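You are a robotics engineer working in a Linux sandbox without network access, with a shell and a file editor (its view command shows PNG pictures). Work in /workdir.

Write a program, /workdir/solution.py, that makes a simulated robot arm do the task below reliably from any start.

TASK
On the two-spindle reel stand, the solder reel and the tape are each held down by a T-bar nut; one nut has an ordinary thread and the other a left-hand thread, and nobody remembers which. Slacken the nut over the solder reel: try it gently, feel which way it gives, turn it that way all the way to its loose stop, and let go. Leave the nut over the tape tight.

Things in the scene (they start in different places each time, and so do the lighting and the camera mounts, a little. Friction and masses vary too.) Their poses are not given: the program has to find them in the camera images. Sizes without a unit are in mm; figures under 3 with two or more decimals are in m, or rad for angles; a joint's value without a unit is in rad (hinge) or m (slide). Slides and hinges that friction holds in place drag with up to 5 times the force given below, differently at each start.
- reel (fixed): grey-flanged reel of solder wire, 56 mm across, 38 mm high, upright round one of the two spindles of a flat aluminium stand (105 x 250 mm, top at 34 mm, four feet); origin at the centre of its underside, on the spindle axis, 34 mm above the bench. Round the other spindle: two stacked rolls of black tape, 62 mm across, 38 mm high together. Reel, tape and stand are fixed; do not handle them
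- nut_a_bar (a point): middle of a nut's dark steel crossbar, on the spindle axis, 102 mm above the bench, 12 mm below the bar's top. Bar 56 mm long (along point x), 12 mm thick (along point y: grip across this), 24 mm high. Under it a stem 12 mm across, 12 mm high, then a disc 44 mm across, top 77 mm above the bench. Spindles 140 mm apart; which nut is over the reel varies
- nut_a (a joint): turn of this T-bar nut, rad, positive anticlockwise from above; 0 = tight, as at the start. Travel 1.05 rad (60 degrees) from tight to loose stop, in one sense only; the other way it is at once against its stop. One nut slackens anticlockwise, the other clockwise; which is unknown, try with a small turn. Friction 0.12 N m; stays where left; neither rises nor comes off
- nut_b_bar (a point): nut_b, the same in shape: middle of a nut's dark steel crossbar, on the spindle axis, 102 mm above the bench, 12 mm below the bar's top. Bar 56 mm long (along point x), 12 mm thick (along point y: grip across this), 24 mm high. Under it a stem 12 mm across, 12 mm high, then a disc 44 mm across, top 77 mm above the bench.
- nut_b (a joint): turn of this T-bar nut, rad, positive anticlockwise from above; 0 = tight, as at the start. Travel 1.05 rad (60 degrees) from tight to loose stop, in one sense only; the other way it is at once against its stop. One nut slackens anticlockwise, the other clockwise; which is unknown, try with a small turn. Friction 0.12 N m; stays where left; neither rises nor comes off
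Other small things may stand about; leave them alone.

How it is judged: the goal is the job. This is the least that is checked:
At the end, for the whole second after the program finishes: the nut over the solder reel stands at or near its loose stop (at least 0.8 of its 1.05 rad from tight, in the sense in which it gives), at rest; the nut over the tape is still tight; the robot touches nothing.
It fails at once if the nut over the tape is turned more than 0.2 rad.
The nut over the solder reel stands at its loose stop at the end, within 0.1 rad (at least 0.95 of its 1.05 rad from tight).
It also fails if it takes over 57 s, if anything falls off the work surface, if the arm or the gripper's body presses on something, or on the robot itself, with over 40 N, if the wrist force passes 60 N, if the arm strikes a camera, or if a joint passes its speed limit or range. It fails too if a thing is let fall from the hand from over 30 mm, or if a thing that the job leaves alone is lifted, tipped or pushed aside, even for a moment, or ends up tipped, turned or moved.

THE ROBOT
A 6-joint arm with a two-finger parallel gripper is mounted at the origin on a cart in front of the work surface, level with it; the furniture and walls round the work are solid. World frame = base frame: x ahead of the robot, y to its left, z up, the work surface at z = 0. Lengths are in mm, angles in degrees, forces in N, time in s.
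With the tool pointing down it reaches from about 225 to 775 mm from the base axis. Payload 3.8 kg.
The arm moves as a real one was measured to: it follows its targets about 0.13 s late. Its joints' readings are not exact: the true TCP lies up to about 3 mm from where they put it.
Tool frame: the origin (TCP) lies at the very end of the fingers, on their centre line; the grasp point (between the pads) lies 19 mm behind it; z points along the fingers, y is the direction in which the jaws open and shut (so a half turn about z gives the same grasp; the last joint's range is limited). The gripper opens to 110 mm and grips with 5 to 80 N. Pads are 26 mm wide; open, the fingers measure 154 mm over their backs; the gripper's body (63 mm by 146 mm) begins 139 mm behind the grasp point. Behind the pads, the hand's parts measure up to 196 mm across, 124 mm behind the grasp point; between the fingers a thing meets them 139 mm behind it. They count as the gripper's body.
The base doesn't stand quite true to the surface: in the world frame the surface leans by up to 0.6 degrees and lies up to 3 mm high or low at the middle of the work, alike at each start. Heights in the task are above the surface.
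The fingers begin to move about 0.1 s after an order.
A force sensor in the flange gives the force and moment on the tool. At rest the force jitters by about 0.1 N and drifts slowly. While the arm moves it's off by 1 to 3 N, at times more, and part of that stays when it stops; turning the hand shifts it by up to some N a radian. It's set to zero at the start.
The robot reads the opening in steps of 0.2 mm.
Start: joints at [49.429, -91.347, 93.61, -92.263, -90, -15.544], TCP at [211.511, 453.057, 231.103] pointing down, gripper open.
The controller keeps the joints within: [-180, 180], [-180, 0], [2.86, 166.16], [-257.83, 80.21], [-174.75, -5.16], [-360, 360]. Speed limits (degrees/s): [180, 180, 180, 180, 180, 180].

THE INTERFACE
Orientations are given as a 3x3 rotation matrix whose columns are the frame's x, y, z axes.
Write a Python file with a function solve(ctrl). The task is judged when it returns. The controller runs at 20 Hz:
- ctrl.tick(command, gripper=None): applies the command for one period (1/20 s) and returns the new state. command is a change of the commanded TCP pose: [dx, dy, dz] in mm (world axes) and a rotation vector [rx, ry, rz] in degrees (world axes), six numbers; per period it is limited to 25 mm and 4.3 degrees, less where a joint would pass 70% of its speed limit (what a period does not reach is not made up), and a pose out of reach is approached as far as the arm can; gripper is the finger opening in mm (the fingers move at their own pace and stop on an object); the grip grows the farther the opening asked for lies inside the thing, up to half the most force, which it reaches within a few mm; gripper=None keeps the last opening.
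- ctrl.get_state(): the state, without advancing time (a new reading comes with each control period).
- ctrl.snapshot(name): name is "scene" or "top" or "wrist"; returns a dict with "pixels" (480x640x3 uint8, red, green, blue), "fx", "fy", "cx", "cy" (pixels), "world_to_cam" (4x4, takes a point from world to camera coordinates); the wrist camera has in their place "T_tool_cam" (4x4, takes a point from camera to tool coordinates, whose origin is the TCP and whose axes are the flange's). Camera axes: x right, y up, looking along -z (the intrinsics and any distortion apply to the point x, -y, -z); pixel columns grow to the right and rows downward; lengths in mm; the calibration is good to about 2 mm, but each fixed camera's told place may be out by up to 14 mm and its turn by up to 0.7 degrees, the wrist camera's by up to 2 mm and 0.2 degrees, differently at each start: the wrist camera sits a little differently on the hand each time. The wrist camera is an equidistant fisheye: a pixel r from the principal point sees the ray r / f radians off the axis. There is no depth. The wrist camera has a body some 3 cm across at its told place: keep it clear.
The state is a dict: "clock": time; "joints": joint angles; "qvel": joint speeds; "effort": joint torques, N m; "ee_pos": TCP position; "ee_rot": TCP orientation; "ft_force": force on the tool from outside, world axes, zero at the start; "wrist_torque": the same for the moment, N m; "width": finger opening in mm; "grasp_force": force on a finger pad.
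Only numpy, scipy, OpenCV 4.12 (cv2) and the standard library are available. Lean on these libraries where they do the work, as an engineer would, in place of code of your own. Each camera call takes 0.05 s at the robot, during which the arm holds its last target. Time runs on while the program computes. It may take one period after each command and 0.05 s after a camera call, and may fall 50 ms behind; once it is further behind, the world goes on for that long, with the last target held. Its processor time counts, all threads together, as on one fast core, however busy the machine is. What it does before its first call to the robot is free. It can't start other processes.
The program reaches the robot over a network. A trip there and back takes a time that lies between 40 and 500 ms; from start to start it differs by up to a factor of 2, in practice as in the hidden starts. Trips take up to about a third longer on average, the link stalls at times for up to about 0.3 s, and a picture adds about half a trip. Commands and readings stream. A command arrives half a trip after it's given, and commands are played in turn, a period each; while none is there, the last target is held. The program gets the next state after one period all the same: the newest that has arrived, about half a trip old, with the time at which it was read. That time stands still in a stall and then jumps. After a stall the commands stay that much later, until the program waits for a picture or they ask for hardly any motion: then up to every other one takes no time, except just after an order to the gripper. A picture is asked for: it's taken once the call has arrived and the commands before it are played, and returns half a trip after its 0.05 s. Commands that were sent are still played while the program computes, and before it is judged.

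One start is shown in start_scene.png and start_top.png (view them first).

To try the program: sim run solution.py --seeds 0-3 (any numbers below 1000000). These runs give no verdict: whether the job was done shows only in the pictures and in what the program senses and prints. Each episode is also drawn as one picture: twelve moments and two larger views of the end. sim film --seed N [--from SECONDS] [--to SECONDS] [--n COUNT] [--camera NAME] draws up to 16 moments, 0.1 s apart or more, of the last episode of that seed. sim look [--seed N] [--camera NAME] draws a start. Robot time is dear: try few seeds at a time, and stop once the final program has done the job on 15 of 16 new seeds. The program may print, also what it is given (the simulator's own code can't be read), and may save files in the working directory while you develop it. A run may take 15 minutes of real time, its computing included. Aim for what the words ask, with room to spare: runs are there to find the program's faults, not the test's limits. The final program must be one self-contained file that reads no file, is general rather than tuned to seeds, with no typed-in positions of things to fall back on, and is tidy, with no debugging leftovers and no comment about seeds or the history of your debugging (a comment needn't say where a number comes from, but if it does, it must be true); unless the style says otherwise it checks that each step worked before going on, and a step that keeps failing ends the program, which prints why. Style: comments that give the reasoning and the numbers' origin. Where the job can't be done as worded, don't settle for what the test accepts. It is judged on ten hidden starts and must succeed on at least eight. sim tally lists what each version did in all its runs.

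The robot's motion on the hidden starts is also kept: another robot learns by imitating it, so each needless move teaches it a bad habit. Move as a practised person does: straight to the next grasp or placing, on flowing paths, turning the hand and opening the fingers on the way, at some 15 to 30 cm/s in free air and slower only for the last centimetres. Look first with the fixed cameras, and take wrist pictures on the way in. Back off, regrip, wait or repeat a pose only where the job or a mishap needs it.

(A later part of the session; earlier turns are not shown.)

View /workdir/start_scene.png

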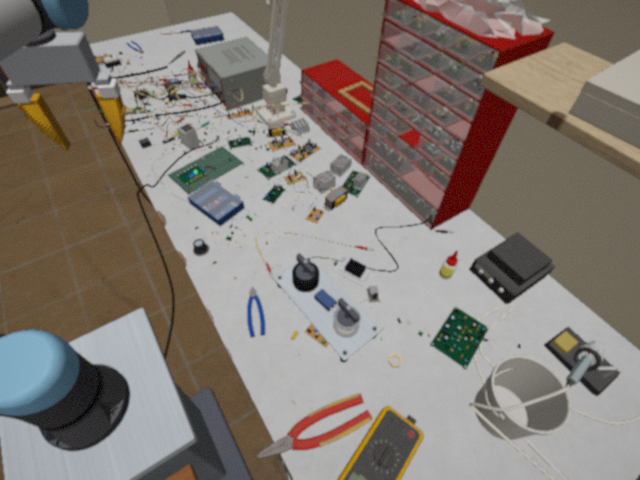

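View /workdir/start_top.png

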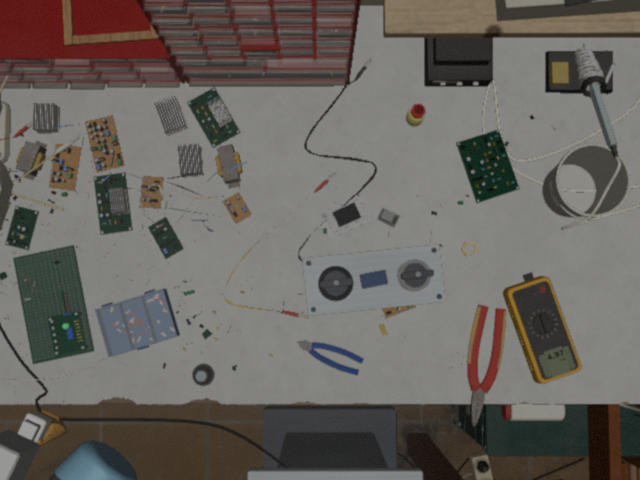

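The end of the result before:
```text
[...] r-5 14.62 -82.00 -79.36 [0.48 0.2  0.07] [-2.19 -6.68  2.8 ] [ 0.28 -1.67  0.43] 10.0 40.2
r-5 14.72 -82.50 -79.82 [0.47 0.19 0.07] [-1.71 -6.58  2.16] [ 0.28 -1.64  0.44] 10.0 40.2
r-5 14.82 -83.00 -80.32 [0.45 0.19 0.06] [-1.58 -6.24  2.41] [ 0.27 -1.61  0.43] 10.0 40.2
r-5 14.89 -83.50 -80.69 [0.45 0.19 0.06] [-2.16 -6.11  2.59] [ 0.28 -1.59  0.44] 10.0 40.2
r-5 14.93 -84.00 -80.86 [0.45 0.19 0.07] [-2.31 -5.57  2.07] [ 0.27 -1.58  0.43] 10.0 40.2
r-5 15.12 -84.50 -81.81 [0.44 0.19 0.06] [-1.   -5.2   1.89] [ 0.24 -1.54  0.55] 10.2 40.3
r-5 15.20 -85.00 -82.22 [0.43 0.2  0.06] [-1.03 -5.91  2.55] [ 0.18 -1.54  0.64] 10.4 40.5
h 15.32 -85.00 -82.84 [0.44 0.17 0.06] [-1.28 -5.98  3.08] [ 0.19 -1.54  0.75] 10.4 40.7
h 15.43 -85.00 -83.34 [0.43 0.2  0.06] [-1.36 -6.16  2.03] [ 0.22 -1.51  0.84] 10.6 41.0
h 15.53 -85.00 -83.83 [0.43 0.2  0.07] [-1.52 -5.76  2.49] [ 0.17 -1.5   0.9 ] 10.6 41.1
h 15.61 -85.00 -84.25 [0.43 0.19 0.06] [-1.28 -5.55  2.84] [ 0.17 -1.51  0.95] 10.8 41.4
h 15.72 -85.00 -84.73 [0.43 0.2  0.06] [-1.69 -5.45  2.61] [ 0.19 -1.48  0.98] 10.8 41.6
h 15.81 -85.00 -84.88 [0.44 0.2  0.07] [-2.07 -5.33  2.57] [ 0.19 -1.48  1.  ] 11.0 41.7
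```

```bash
cd /workdir; mkdir -p tops; for i in 1 2 3 4 5 6; do cp pics/look_$i.png tops/$(printf %02d $i).png; done
for s in $(seq 7 30); do f=$(sim look --seed $s --camera top | awk '{print $2}'); cp $f tops/$(printf %02d $s).png; done
cat > solution.py <<'E'
"""Slacken the T-bar nut over the solder reel, whichever hand its thread is.

The top camera finds the stand and tells the reel from the tape. One wrist
picture on the way in fixes the bar's centre, height and direction. The hand
grips the bar, tries a small turn to feel which way it gives, turns it until
the loose stop is felt, lets go, and checks the result in a last picture.

Units: mm, degrees, N, N m, s. The hand points down throughout, so a pose is
(x, y, z, yaw), yaw being the heading of the tool's x axis: along the bar.
"""
from itertools import permutations

import cv2
import numpy as np
from scipy import ndimage

# Geometry, from the task.
SPINDLE_GAP = 140.0
BAR_TOP = 114.0
DISC_TOP = 77.0
TRAVEL = np.degrees(1.05)

# Motion.
PERIOD = 0.05
FREE_SPEED = 280.0   # mm/s
NEAR_SPEED = 160.0   # mm/s, down to the bar and up from it
YAW_SPEED = 60.0     # deg/s, under the controller's 86 (4.3 a period)
TURN_SPEED = 45.0    # deg/s with the nut in hand
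TRY_SPEED = 10.0     # deg/s while feeling for a stop
RAMP = 0.4           # s to gather speed, and again to lose it
LOOK_HEIGHT = 60.0   # fingertips over the bar's top: both nuts are in the wrist picture
CLEAR_HEIGHT = 35.0  # fingertips over the bar's top after letting go
GRIP_DEPTH = 29.0    # below the bar's top: pads over its whole 24 mm, tips 8 mm off the disc
LOOK_OPENING = 76.0  # the fingers hide neither nut
BAR_OPENING = 40.0   # 14 mm to spare on each side of the bar

# Feel. The nut's friction is at most 5 x 0.12 = 0.6 N m. Measured with the
# full 40 N grip: against a stop the pads wind up to about 0.75 N m in 3 degrees
# and 0.9 N m in 4, and an off-centre grip pushes sideways with about 9 N/mm.
WIND_UP = 4.0
STOP_TORQUE = 0.72   # between the most friction and the wound-up torque
JAM_TORQUE = 0.9     # a turn under way is broken off here
SIDE_STIFFNESS = 9.0
SIDE_FORCE_LIMIT = 40.0  # two thirds of what the wrist may bear

MIN_DOT_CONTRAST = 0.25  # log ratio; the wrist camera measures 0.5 to 0.8 on a spindle end
LOOSE_TOLERANCE = 3.0    # deg short of the full travel that a picture may show
ATTEMPTS = 3


class StepFailed(Exception):
    """A step did not work; the message says why."""


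def heading(yaw):
    """Horizontal unit vector(s) at the given yaw."""
    a = np.radians(yaw)
    return np.stack([np.cos(a), np.sin(a), np.zeros_like(a)], axis=-1)


def nearest_yaw(yaw, reference):
    """A bar, like a grasp, is the same after a half turn: take the nearer one."""
    return reference + (yaw - reference + 90.0) % 180.0 - 90.0


# ---------------------------------------------------------------- seeing

class View:
    """A picture that can be read at world points."""

    def __init__(self, ctrl, camera):
        self.shot = ctrl.snapshot(camera)
        self.grey = cv2.cvtColor(self.shot["pixels"], cv2.COLOR_RGB2GRAY).astype(np.float32)
        self.fisheye = camera == "wrist"
        if self.fisheye:
            state = ctrl.get_state()
            tool = np.eye(4)
            tool[:3, :3], tool[:3, 3] = state["ee_rot"], state["ee_pos"]
            self.to_cam = np.linalg.inv(tool @ self.shot["T_tool_cam"])
        else:
            self.to_cam = np.asarray(self.shot["world_to_cam"])
        self.eye = np.linalg.inv(self.to_cam)[:3, 3]

    def brightness(self, points):
        """Log brightness, so that contrasts do not depend on the lighting."""
        x, y, z = np.moveaxis(points @ self.to_cam[:3, :3].T + self.to_cam[:3, 3], -1, 0)
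        if self.fisheye:
            off_axis = np.hypot(x, y) + 1e-9
            scale = np.arctan2(off_axis, -z) / off_axis
        else:
            scale = -1.0 / z
        column = self.shot["cx"] + self.shot["fx"] * scale * x
        row = self.shot["cy"] - self.shot["fy"] * scale * y
        grey = ndimage.map_coordinates(self.grey, [row, column], order=1, mode="nearest")
        return np.log(grey + 5.0)  # the offset quietens noise in black

    def plan(self, centre, half_size, step):
        """A level square grid round a point, and the brightness on it."""
        ticks = np.arange(-half_size, half_size + step / 2, step)
        x, y = np.meshgrid(ticks, ticks, indexing="ij")
        points = centre + np.dstack([x, y, np.zeros_like(x)])
        return points, self.brightness(points)


def ring_mean(plan, step, inner, outer, sector=None):
    """Mean over a ring round each grid point, or over its 45-degree sector at a heading."""
    n = int(outer / step)
    x, y = np.mgrid[-n:n + 1, -n:n + 1] * step
    radius = np.hypot(x, y)
    mask = (radius >= inner) & (radius <= outer)
    if sector is not None:
        mask &= np.cos(np.arctan2(y, x) - np.radians(sector)) > np.cos(np.pi / 8)
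    return cv2.filter2D(plan, -1, mask.astype(np.float32) / mask.sum())


def find_dot(view, guess, reach):
    """The bright spindle end in a bar's top: (centre at the guess's height, contrast).

    It measures 9 mm across in the pictures and has dark steel on every side.
    """
    step, inner, outer = 0.5, 5.2, 6.5
    points, plan = view.plan(guess, reach + outer, step)
    surround = np.max([ring_mean(plan, step, inner, outer, a) for a in range(0, 360, 45)], axis=0)
    contrast = ring_mean(plan, step, 0.0, 3.5) - surround
    contrast[np.linalg.norm(points - guess, axis=2) > reach] = -np.inf
    peak = np.unravel_index(contrast.argmax(), contrast.shape)

    # The centroid of what is brighter than the steel refines the grid point.
    radius = np.linalg.norm(points - points[peak], axis=2)
    steel = np.median(plan[(radius >= inner) & (radius <= outer)])
    weight = np.clip(plan - steel - max(contrast[peak], 0.0) / 2, 1e-6, None) * (radius < inner)
    return np.average(points, axis=(0, 1), weights=weight), contrast[peak]


def find_stand(view):
    """From above: the tops of the spindles through the reel and through the tape."""
    step = 2.0
    # The grid covers the bench within the arm's reach, at the height of the nuts' discs.
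    points, plan = view.plan(np.array([500.0, 0.0, DISC_TOP]), 350.0, step)

    # Each spindle is a dark round patch with bare, even plate round it: the ring
    # lies outside the tape (radius 31) and inside the plate's edge (52).
    plate = ring_mean(plan, step, 36, 46)
    unevenness = np.sqrt(np.maximum(ring_mean(plan ** 2, step, 36, 46) - plate ** 2, 0.0))
    darkness = plate - ring_mean(plan, step, 0, 26) - 2 * unevenness
    peaks = (darkness == ndimage.maximum_filter(darkness, 15)) & (darkness > 0.15)
    # Just outside a nut's disc (radius 22) the flange is grey and the tape black.
    rim = ring_mean(plan, step, 24, 29)

    # Clutter makes dark patches too, but has no bright dot in the middle.
    spindles = []
    for peak in map(tuple, np.argwhere(peaks)):
        dot, contrast = find_dot(view, np.append(points[peak][:2], BAR_TOP), 8.0)
        spindles.append((dot, darkness[peak] * max(contrast, 0.0), rim[peak]))
    pairs = [(min(reel[1], tape[1]), reel[0], tape[0])
             for reel, tape in permutations(spindles, 2)
             if abs(np.linalg.norm(reel[0] - tape[0]) - SPINDLE_GAP) < 8.0 and reel[2] > tape[2] + 0.2]
    if not pairs:
        raise StepFailed("the top camera shows no stand with a reel and a tape on it")
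    score, reel, tape = max(pairs, key=lambda pair: pair[0])
    return reel, tape


def bar_brightness(view, top, yaws, along, across):
    """For each trial yaw, the brightness across the bar, averaged along both its arms."""
    along = np.concatenate([-along, along])
    points = (top - [0.0, 0.0, 3.0]  # the rounded shoulders make the outline
              + heading(yaws)[:, None, None] * along[:, None, None]
              + heading(yaws + 90.0)[:, None, None] * across[:, None])
    return view.brightness(points).mean(axis=1)


def rough_bar_yaw(view, top):
    """From afar only the bar's dark ends show, where they overhang the disc."""
    yaws = np.arange(0.0, 180.0, 2.0)
    profile = bar_brightness(view, top, yaws, np.arange(20.0, 28.0), np.arange(-5.0, 6.0))
    return yaws[profile.mean(axis=1).argmin()]


def fine_bar_yaw(view, top):
    """From close by: the yaw along which both long edges of the bar are sharpest."""
    yaws = np.arange(0.0, 180.0, 0.5)
    across = np.arange(-9.0, 9.1, 0.5)
    profile = bar_brightness(view, top, yaws, np.arange(8.0, 26.0), across)
    edges = np.gradient(profile, axis=1) ** 2
    sharpness = np.sqrt(edges[:, across < -3].sum(axis=1) * edges[:, across > 3].sum(axis=1))
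    sharpness = ndimage.gaussian_filter1d(sharpness, 2, mode="wrap")
    best = yaws[sharpness.argmax()]
    if sharpness.max() < 2 * sharpness[abs(nearest_yaw(yaws, best) - best) > 20].max():
        raise StepFailed("the wrist picture does not show clearly which way the bar points")
    return best


def locate_nut(view, reel, tape):
    """Refine the top camera's spindle tops in a wrist picture: the reel's bar top and yaw."""
    # The top camera may be out by 14 mm, plus 0.7 degrees over 1.3 m: 30 mm in all.
    top, contrast = find_dot(view, reel, 35.0)
    if contrast < MIN_DOT_CONTRAST:
        raise StepFailed("the wrist picture does not show the nut over the reel")
    # The known gap between the spindles gives the range, and so the true height.
    # Without it the task's height holds to some 6 mm, which the grasp tolerates.
    other, contrast = find_dot(view, top + tape - reel, 12.0)
    scale = SPINDLE_GAP / np.linalg.norm(other - top)
    if contrast > MIN_DOT_CONTRAST and abs(scale - 1.0) < 0.04:
        top = view.eye + (top - view.eye) * scale
    return top, fine_bar_yaw(view, top)
E
cat > ttop.py <<'E'
import pickle,glob,cv2,numpy as np,time,re
src=open('solution.py').read().replace("    return reel, tape\n","    print(np.round(sorted([p[0] for p in pairs])[::-1][:3],3),[round(float(s[2]),2) for s in spindles if s[0] is reel or s[0] is tape],end=' ');return reel, tape\n")
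exec(src)
np.set_printoptions(precision=2,suppress=True)
class C:
    def __init__(s,shot,st=None): s.s=shot;s.st=st
    def snapshot(s,n): return s.s
    def get_state(s): return s.st
d=pickle.load(open(glob.glob('data/p_*')[0],'rb')); ims=[]
for f in sorted(glob.glob('tops/*')):
    s=dict(d['top']); im=cv2.imread(f); s['pixels']=im[...,::-1].copy(); v=View(C(s),'top'); t=time.process_time()
    r,tp=find_stand(v); y=rough_bar_yaw(v,r); print(f,r,tp,y,round(time.process_time()-t,3))
    def pr(p):
        c=v.to_cam@np.r_[p,1]; return np.array([s['cx']-s['fx']*c[0]/c[2],s['cy']+s['fy']*c[1]/c[2]])
    u,w=pr((r+tp)/2).astype(int); o=cv2.convertScaleAbs(cv2.resize(im[w-40:w+40,u-70:u+70],None,fx=2.7,fy=2.7,interpolation=2),alpha=1.5)
    for k in(-1,1): cv2.line(o,*[tuple(((pr(r+heading(y)*k*l)-[u-70,w-40]+.5)*2.7).astype(int)) for l in(30,42)],(0,0,255),1)
    ims.append(o)
cv2.imwrite('m.png',np.vstack([np.hstack(ims[i:i+5]) for i in range(0,30,5)]))
for f in sorted(glob.glob('data/w_*')):
    d=pickle.load(open(f,'rb')); v=View(C(d['top']),'top'); r,tp=find_stand(v); print(r,rough_bar_yaw(v,r),np.asarray(d['top']['world_to_cam'])[:3,3])
    for im,st in d['w']: print('  ',locate_nut(View(C(im,st),'wrist'),r,tp))
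E
python3 ttop.py
```

View /workdir/m.png

```text
[0.25] [3.6, 4.6] tops/01.png [563.5  -75.24 114.  ] [560.23  65.58 114.  ] 102.0 0.153
[0.36 0.12 0.04] [4.64, 3.62] tops/02.png [503.76 -74.41 114.  ] [539.27  59.18 114.  ] 80.0 0.089
[0.37] [4.69, 3.15] tops/03.png [497.71  44.46 114.  ] [507.26 -94.01 114.  ] 108.0 0.087
[0.35 0.13 0.01] [3.29, 4.54] tops/04.png [576.46 110.3  114.  ] [539.   -25.55 114.  ] 78.0 0.099
[0.37 0.08] [4.57, 3.22] tops/05.png [553.86  22.23 114.  ] [572.61 158.79 114.  ] 70.0 0.076
[0.24] [4.58, 3.88] tops/06.png [539.   -60.49 114.  ] [554.48  76.91 114.  ] 92.0 0.083
[0.38] [3.23, 4.55] tops/07.png [572.2  197.99 114.  ] [547.04  58.82 114.  ] 80.0 0.085
[0.46 0.04 0.01] [4.6, 2.97] tops/08.png [579.03  36.19 114.  ] [ 582.5  -102.73  114.  ] 80.0 0.091
[0.41 0.05 0.03] [3.5, 4.55] tops/09.png [587.37 -91.9  114.  ] [562.49  44.38 114.  ] 108.0 0.085
[0.19 0.   0.  ] [3.73, 4.73] tops/10.png [603.07  65.33 114.  ] [572.76 -68.75 114.  ] 90.0 0.068
[0.35 0.05 0.  ] [3.16, 4.58] tops/11.png [499.71  93.22 114.  ] [452.57 -39.92 114.  ] 72.0 0.106
[0.5  0.02] [3.17, 4.63] tops/12.png [512.41  25.08 114.  ] [494.6  161.52 114.  ] 104.0 0.088
[0.26 0.11 0.  ] [4.65, 3.88] tops/13.png [575.64  22.88 114.  ] [596.83 161.75 114.  ] 78.0 0.069
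[0.35 0.04 0.01] [4.64, 3.25] tops/14.png [535.81  71.94 114.  ] [574.22 -64.16 114.  ] 106.0 0.084
[0.23 0.01] [3.9, 4.58] tops/15.png [578.25 152.82 114.  ] [534.79  18.69 114.  ] 82.0 0.081
[0.39 0.03 0.01] [4.64, 3.35] tops/16.png [541.81 -56.79 114.  ] [556.28  80.39 114.  ] 78.0 0.081
[0.25 0.  ] [3.77, 4.55] tops/17.png [589.31  33.35 114.  ] [ 578.77 -107.78  114.  ] 72.0 0.089
[0.37 0.05 0.  ] [3.2, 4.61] tops/18.png [544.31 128.76 114.  ] [505.29  -3.49 114.  ] 60.0 0.085
[0.23] [3.83, 4.64] tops/19.png [544.95 181.7  114.  ] [505.52  49.99 114.  ] 86.0 0.089
[0.29 0.15 0.01] [3.5, 4.54] tops/20.png [517.26 -32.63 114.  ] [512.29 106.12 114.  ] 80.0 0.08
[0.22 0.  ] [4.55, 3.94] tops/21.png [523.01  -1.72 114.  ] [565.33 129.37 114.  ] 68.0 0.091
[0.32 0.03] [4.6, 2.97] tops/22.png [495.8   41.03 114.  ] [508.22 -96.3  114.  ] 108.0 0.092
[0.38] [4.7, 3.38] tops/23.png [541.51  10.11 114.  ] [582.31 141.71 114.  ] 80.0 0.093
[0.21 0.01] [3.82, 4.68] tops/24.png [528.79 -68.18 114.  ] [529.09  72.12 114.  ] 94.0 0.082
[0.18] [3.76, 4.56] tops/25.png [513.88  19.34 114.  ] [ 498.5  -117.85  114.  ] 84.0 0.086
[0.21 0.03 0.01] [4.71, 3.74] tops/26.png [517.37  56.83 114.  ] [538.13 -81.01 114.  ] 110.0 0.101
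[0.31 0.01] [4.62, 3.31] tops/27.png [556.39 -55.68 114.  ] [576.2   79.96 114.  ] 82.0 0.1
[0.44] [4.55, 3.09] tops/28.png [551.24  57.57 114.  ] [593.76 191.85 114.  ] 68.0 0.077
[0.34 0.04 0.01] [3.1, 4.66] tops/29.png [485.44  98.38 114.  ] [461.92 -38.71 114.  ] 72.0 0.095
[0.4  0.01] [3.8, 4.57] tops/30.png [524.18 -56.71 114.  ] [517.79  81.57 114.  ] 100.0 0.077
[0.23 0.   0.  ] [4.56, 3.85] [515.69 -88.21 114.  ] 94.0 [   23.07  -530.81 -1413.39]
   (array([520.61, -83.84, 117.6 ]), np.float64(92.5))
   (array([520.07, -82.85, 117.78]), np.float64(92.5))
   (array([520.04, -82.91, 114.74]), np.float64(92.5))
   (array([519.91, -82.88, 117.85]), np.float64(92.5))
   (array([519.73, -82.94, 115.19]), np.float64(92.5))
   (array([519.77, -82.95, 117.76]), np.float64(92.5))
[0.35] [4.66, 3.22] [473.68  24.35 114.  ] 106.0 [   49.46  -532.1  -1421.78]
   (array([476.47,  36.93, 117.59]), np.float64(106.0))
   (array([476.07,  37.72, 117.63]), np.float64(105.5))
   (array([475.95,  37.61, 114.2 ]), np.float64(105.5))
   (array([475.95,  37.58, 117.34]), np.float64(105.5))
   (array([475.81,  37.64, 114.32]), np.float64(105.5))
   (array([475.8 ,  37.66, 117.61]), np.float64(105.5))
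[0.26 0.03 0.01] [3.64, 4.61] [519.43 -82.18 114.  ] 102.0 [   65.06  -512.2  -1394.98]
   (array([ 530.68, -100.5 ,  116.93]), np.float64(100.0))
   (array([529.98, -99.51, 116.77]), np.float64(100.0))
   (array([529.92, -99.53, 113.88]), np.float64(100.0))
   (array([529.86, -99.54, 117.02]), np.float64(100.0))
   (array([529.74, -99.6 , 113.88]), np.float64(100.0))
   (array([529.73, -99.59, 117.03]), np.float64(100.0))
```

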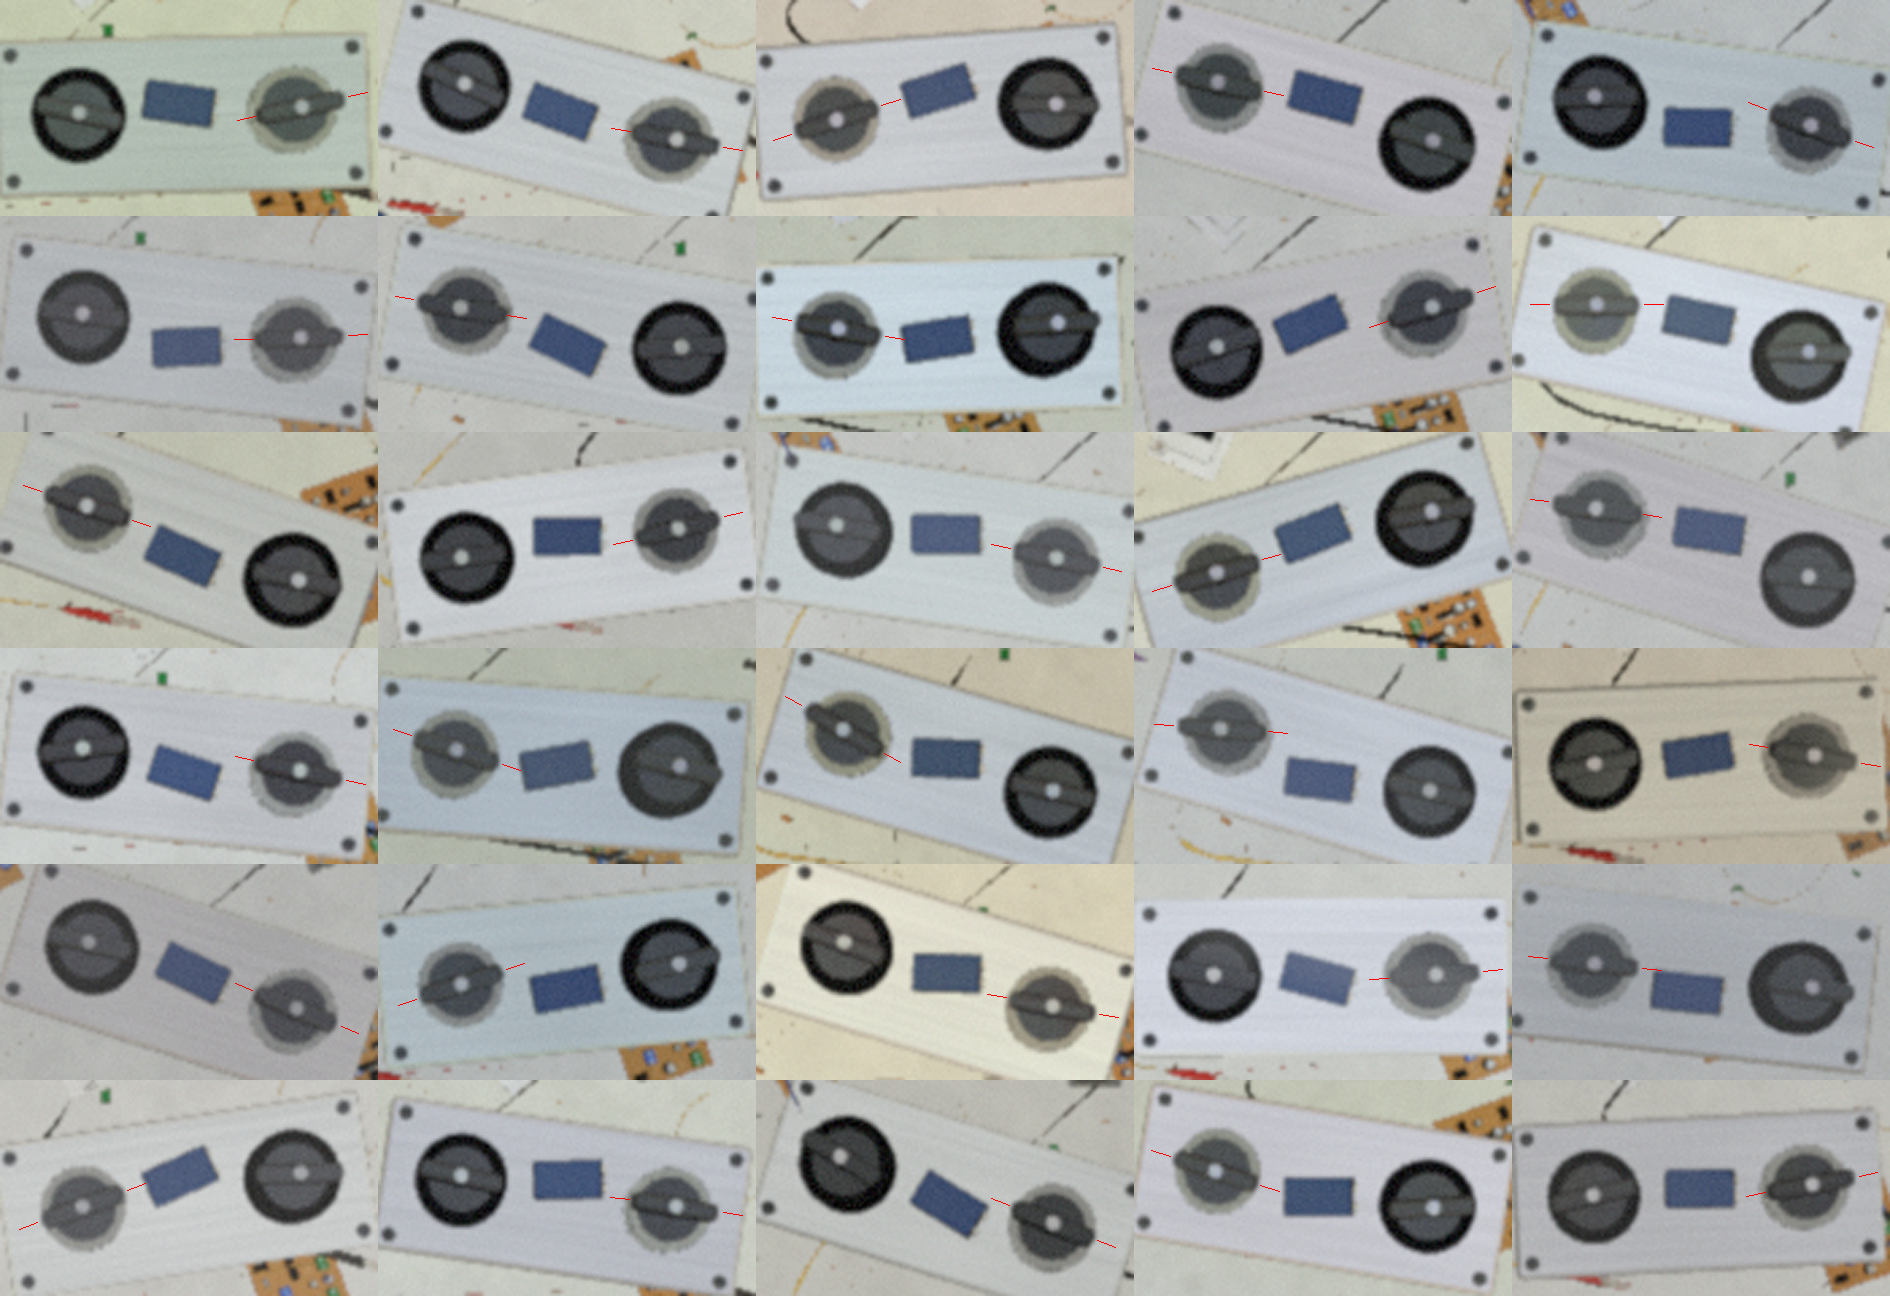

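```bash
cd /workdir; python3 - <<'E'
import pickle,glob,cv2,numpy as np
from solution import *
class C:
    def __init__(s,shot): s.s=shot
    def snapshot(s,n): return s.s
d=pickle.load(open(glob.glob('data/p_*')[0],'rb')); acc=0
a,b=np.meshgrid(np.arange(-135,136.),np.arange(-65,66.),indexing='ij')
for f in sorted(glob.glob('tops/*')):
    s=dict(d['top']); s['pixels']=cv2.imread(f)[...,::-1].copy(); v=View(C(s),'top'); r,t=find_stand(v)
    u=(t-r)/np.linalg.norm(t-r); n=np.cross([0,0,1],u); acc=acc+v.brightness((r+t)/2-[0,0,80]+a[...,None]*u+b[...,None]*n)
for i in(-1,1):
  for j in(-1,1):
    m=np.where((a*i>105)&(a*i<124)&(b*j>33)&(b*j<51),acc,1e9); k=np.unravel_index(m.argmin(),m.shape); print(a[k],b[k],(np.median(acc)-acc[k])/30)
E
```

```text
-113.0 -42.0 0.7385925
-113.0 41.0 0.73241067
113.0 -42.0 0.7400444
113.0 42.0 0.74308777
```

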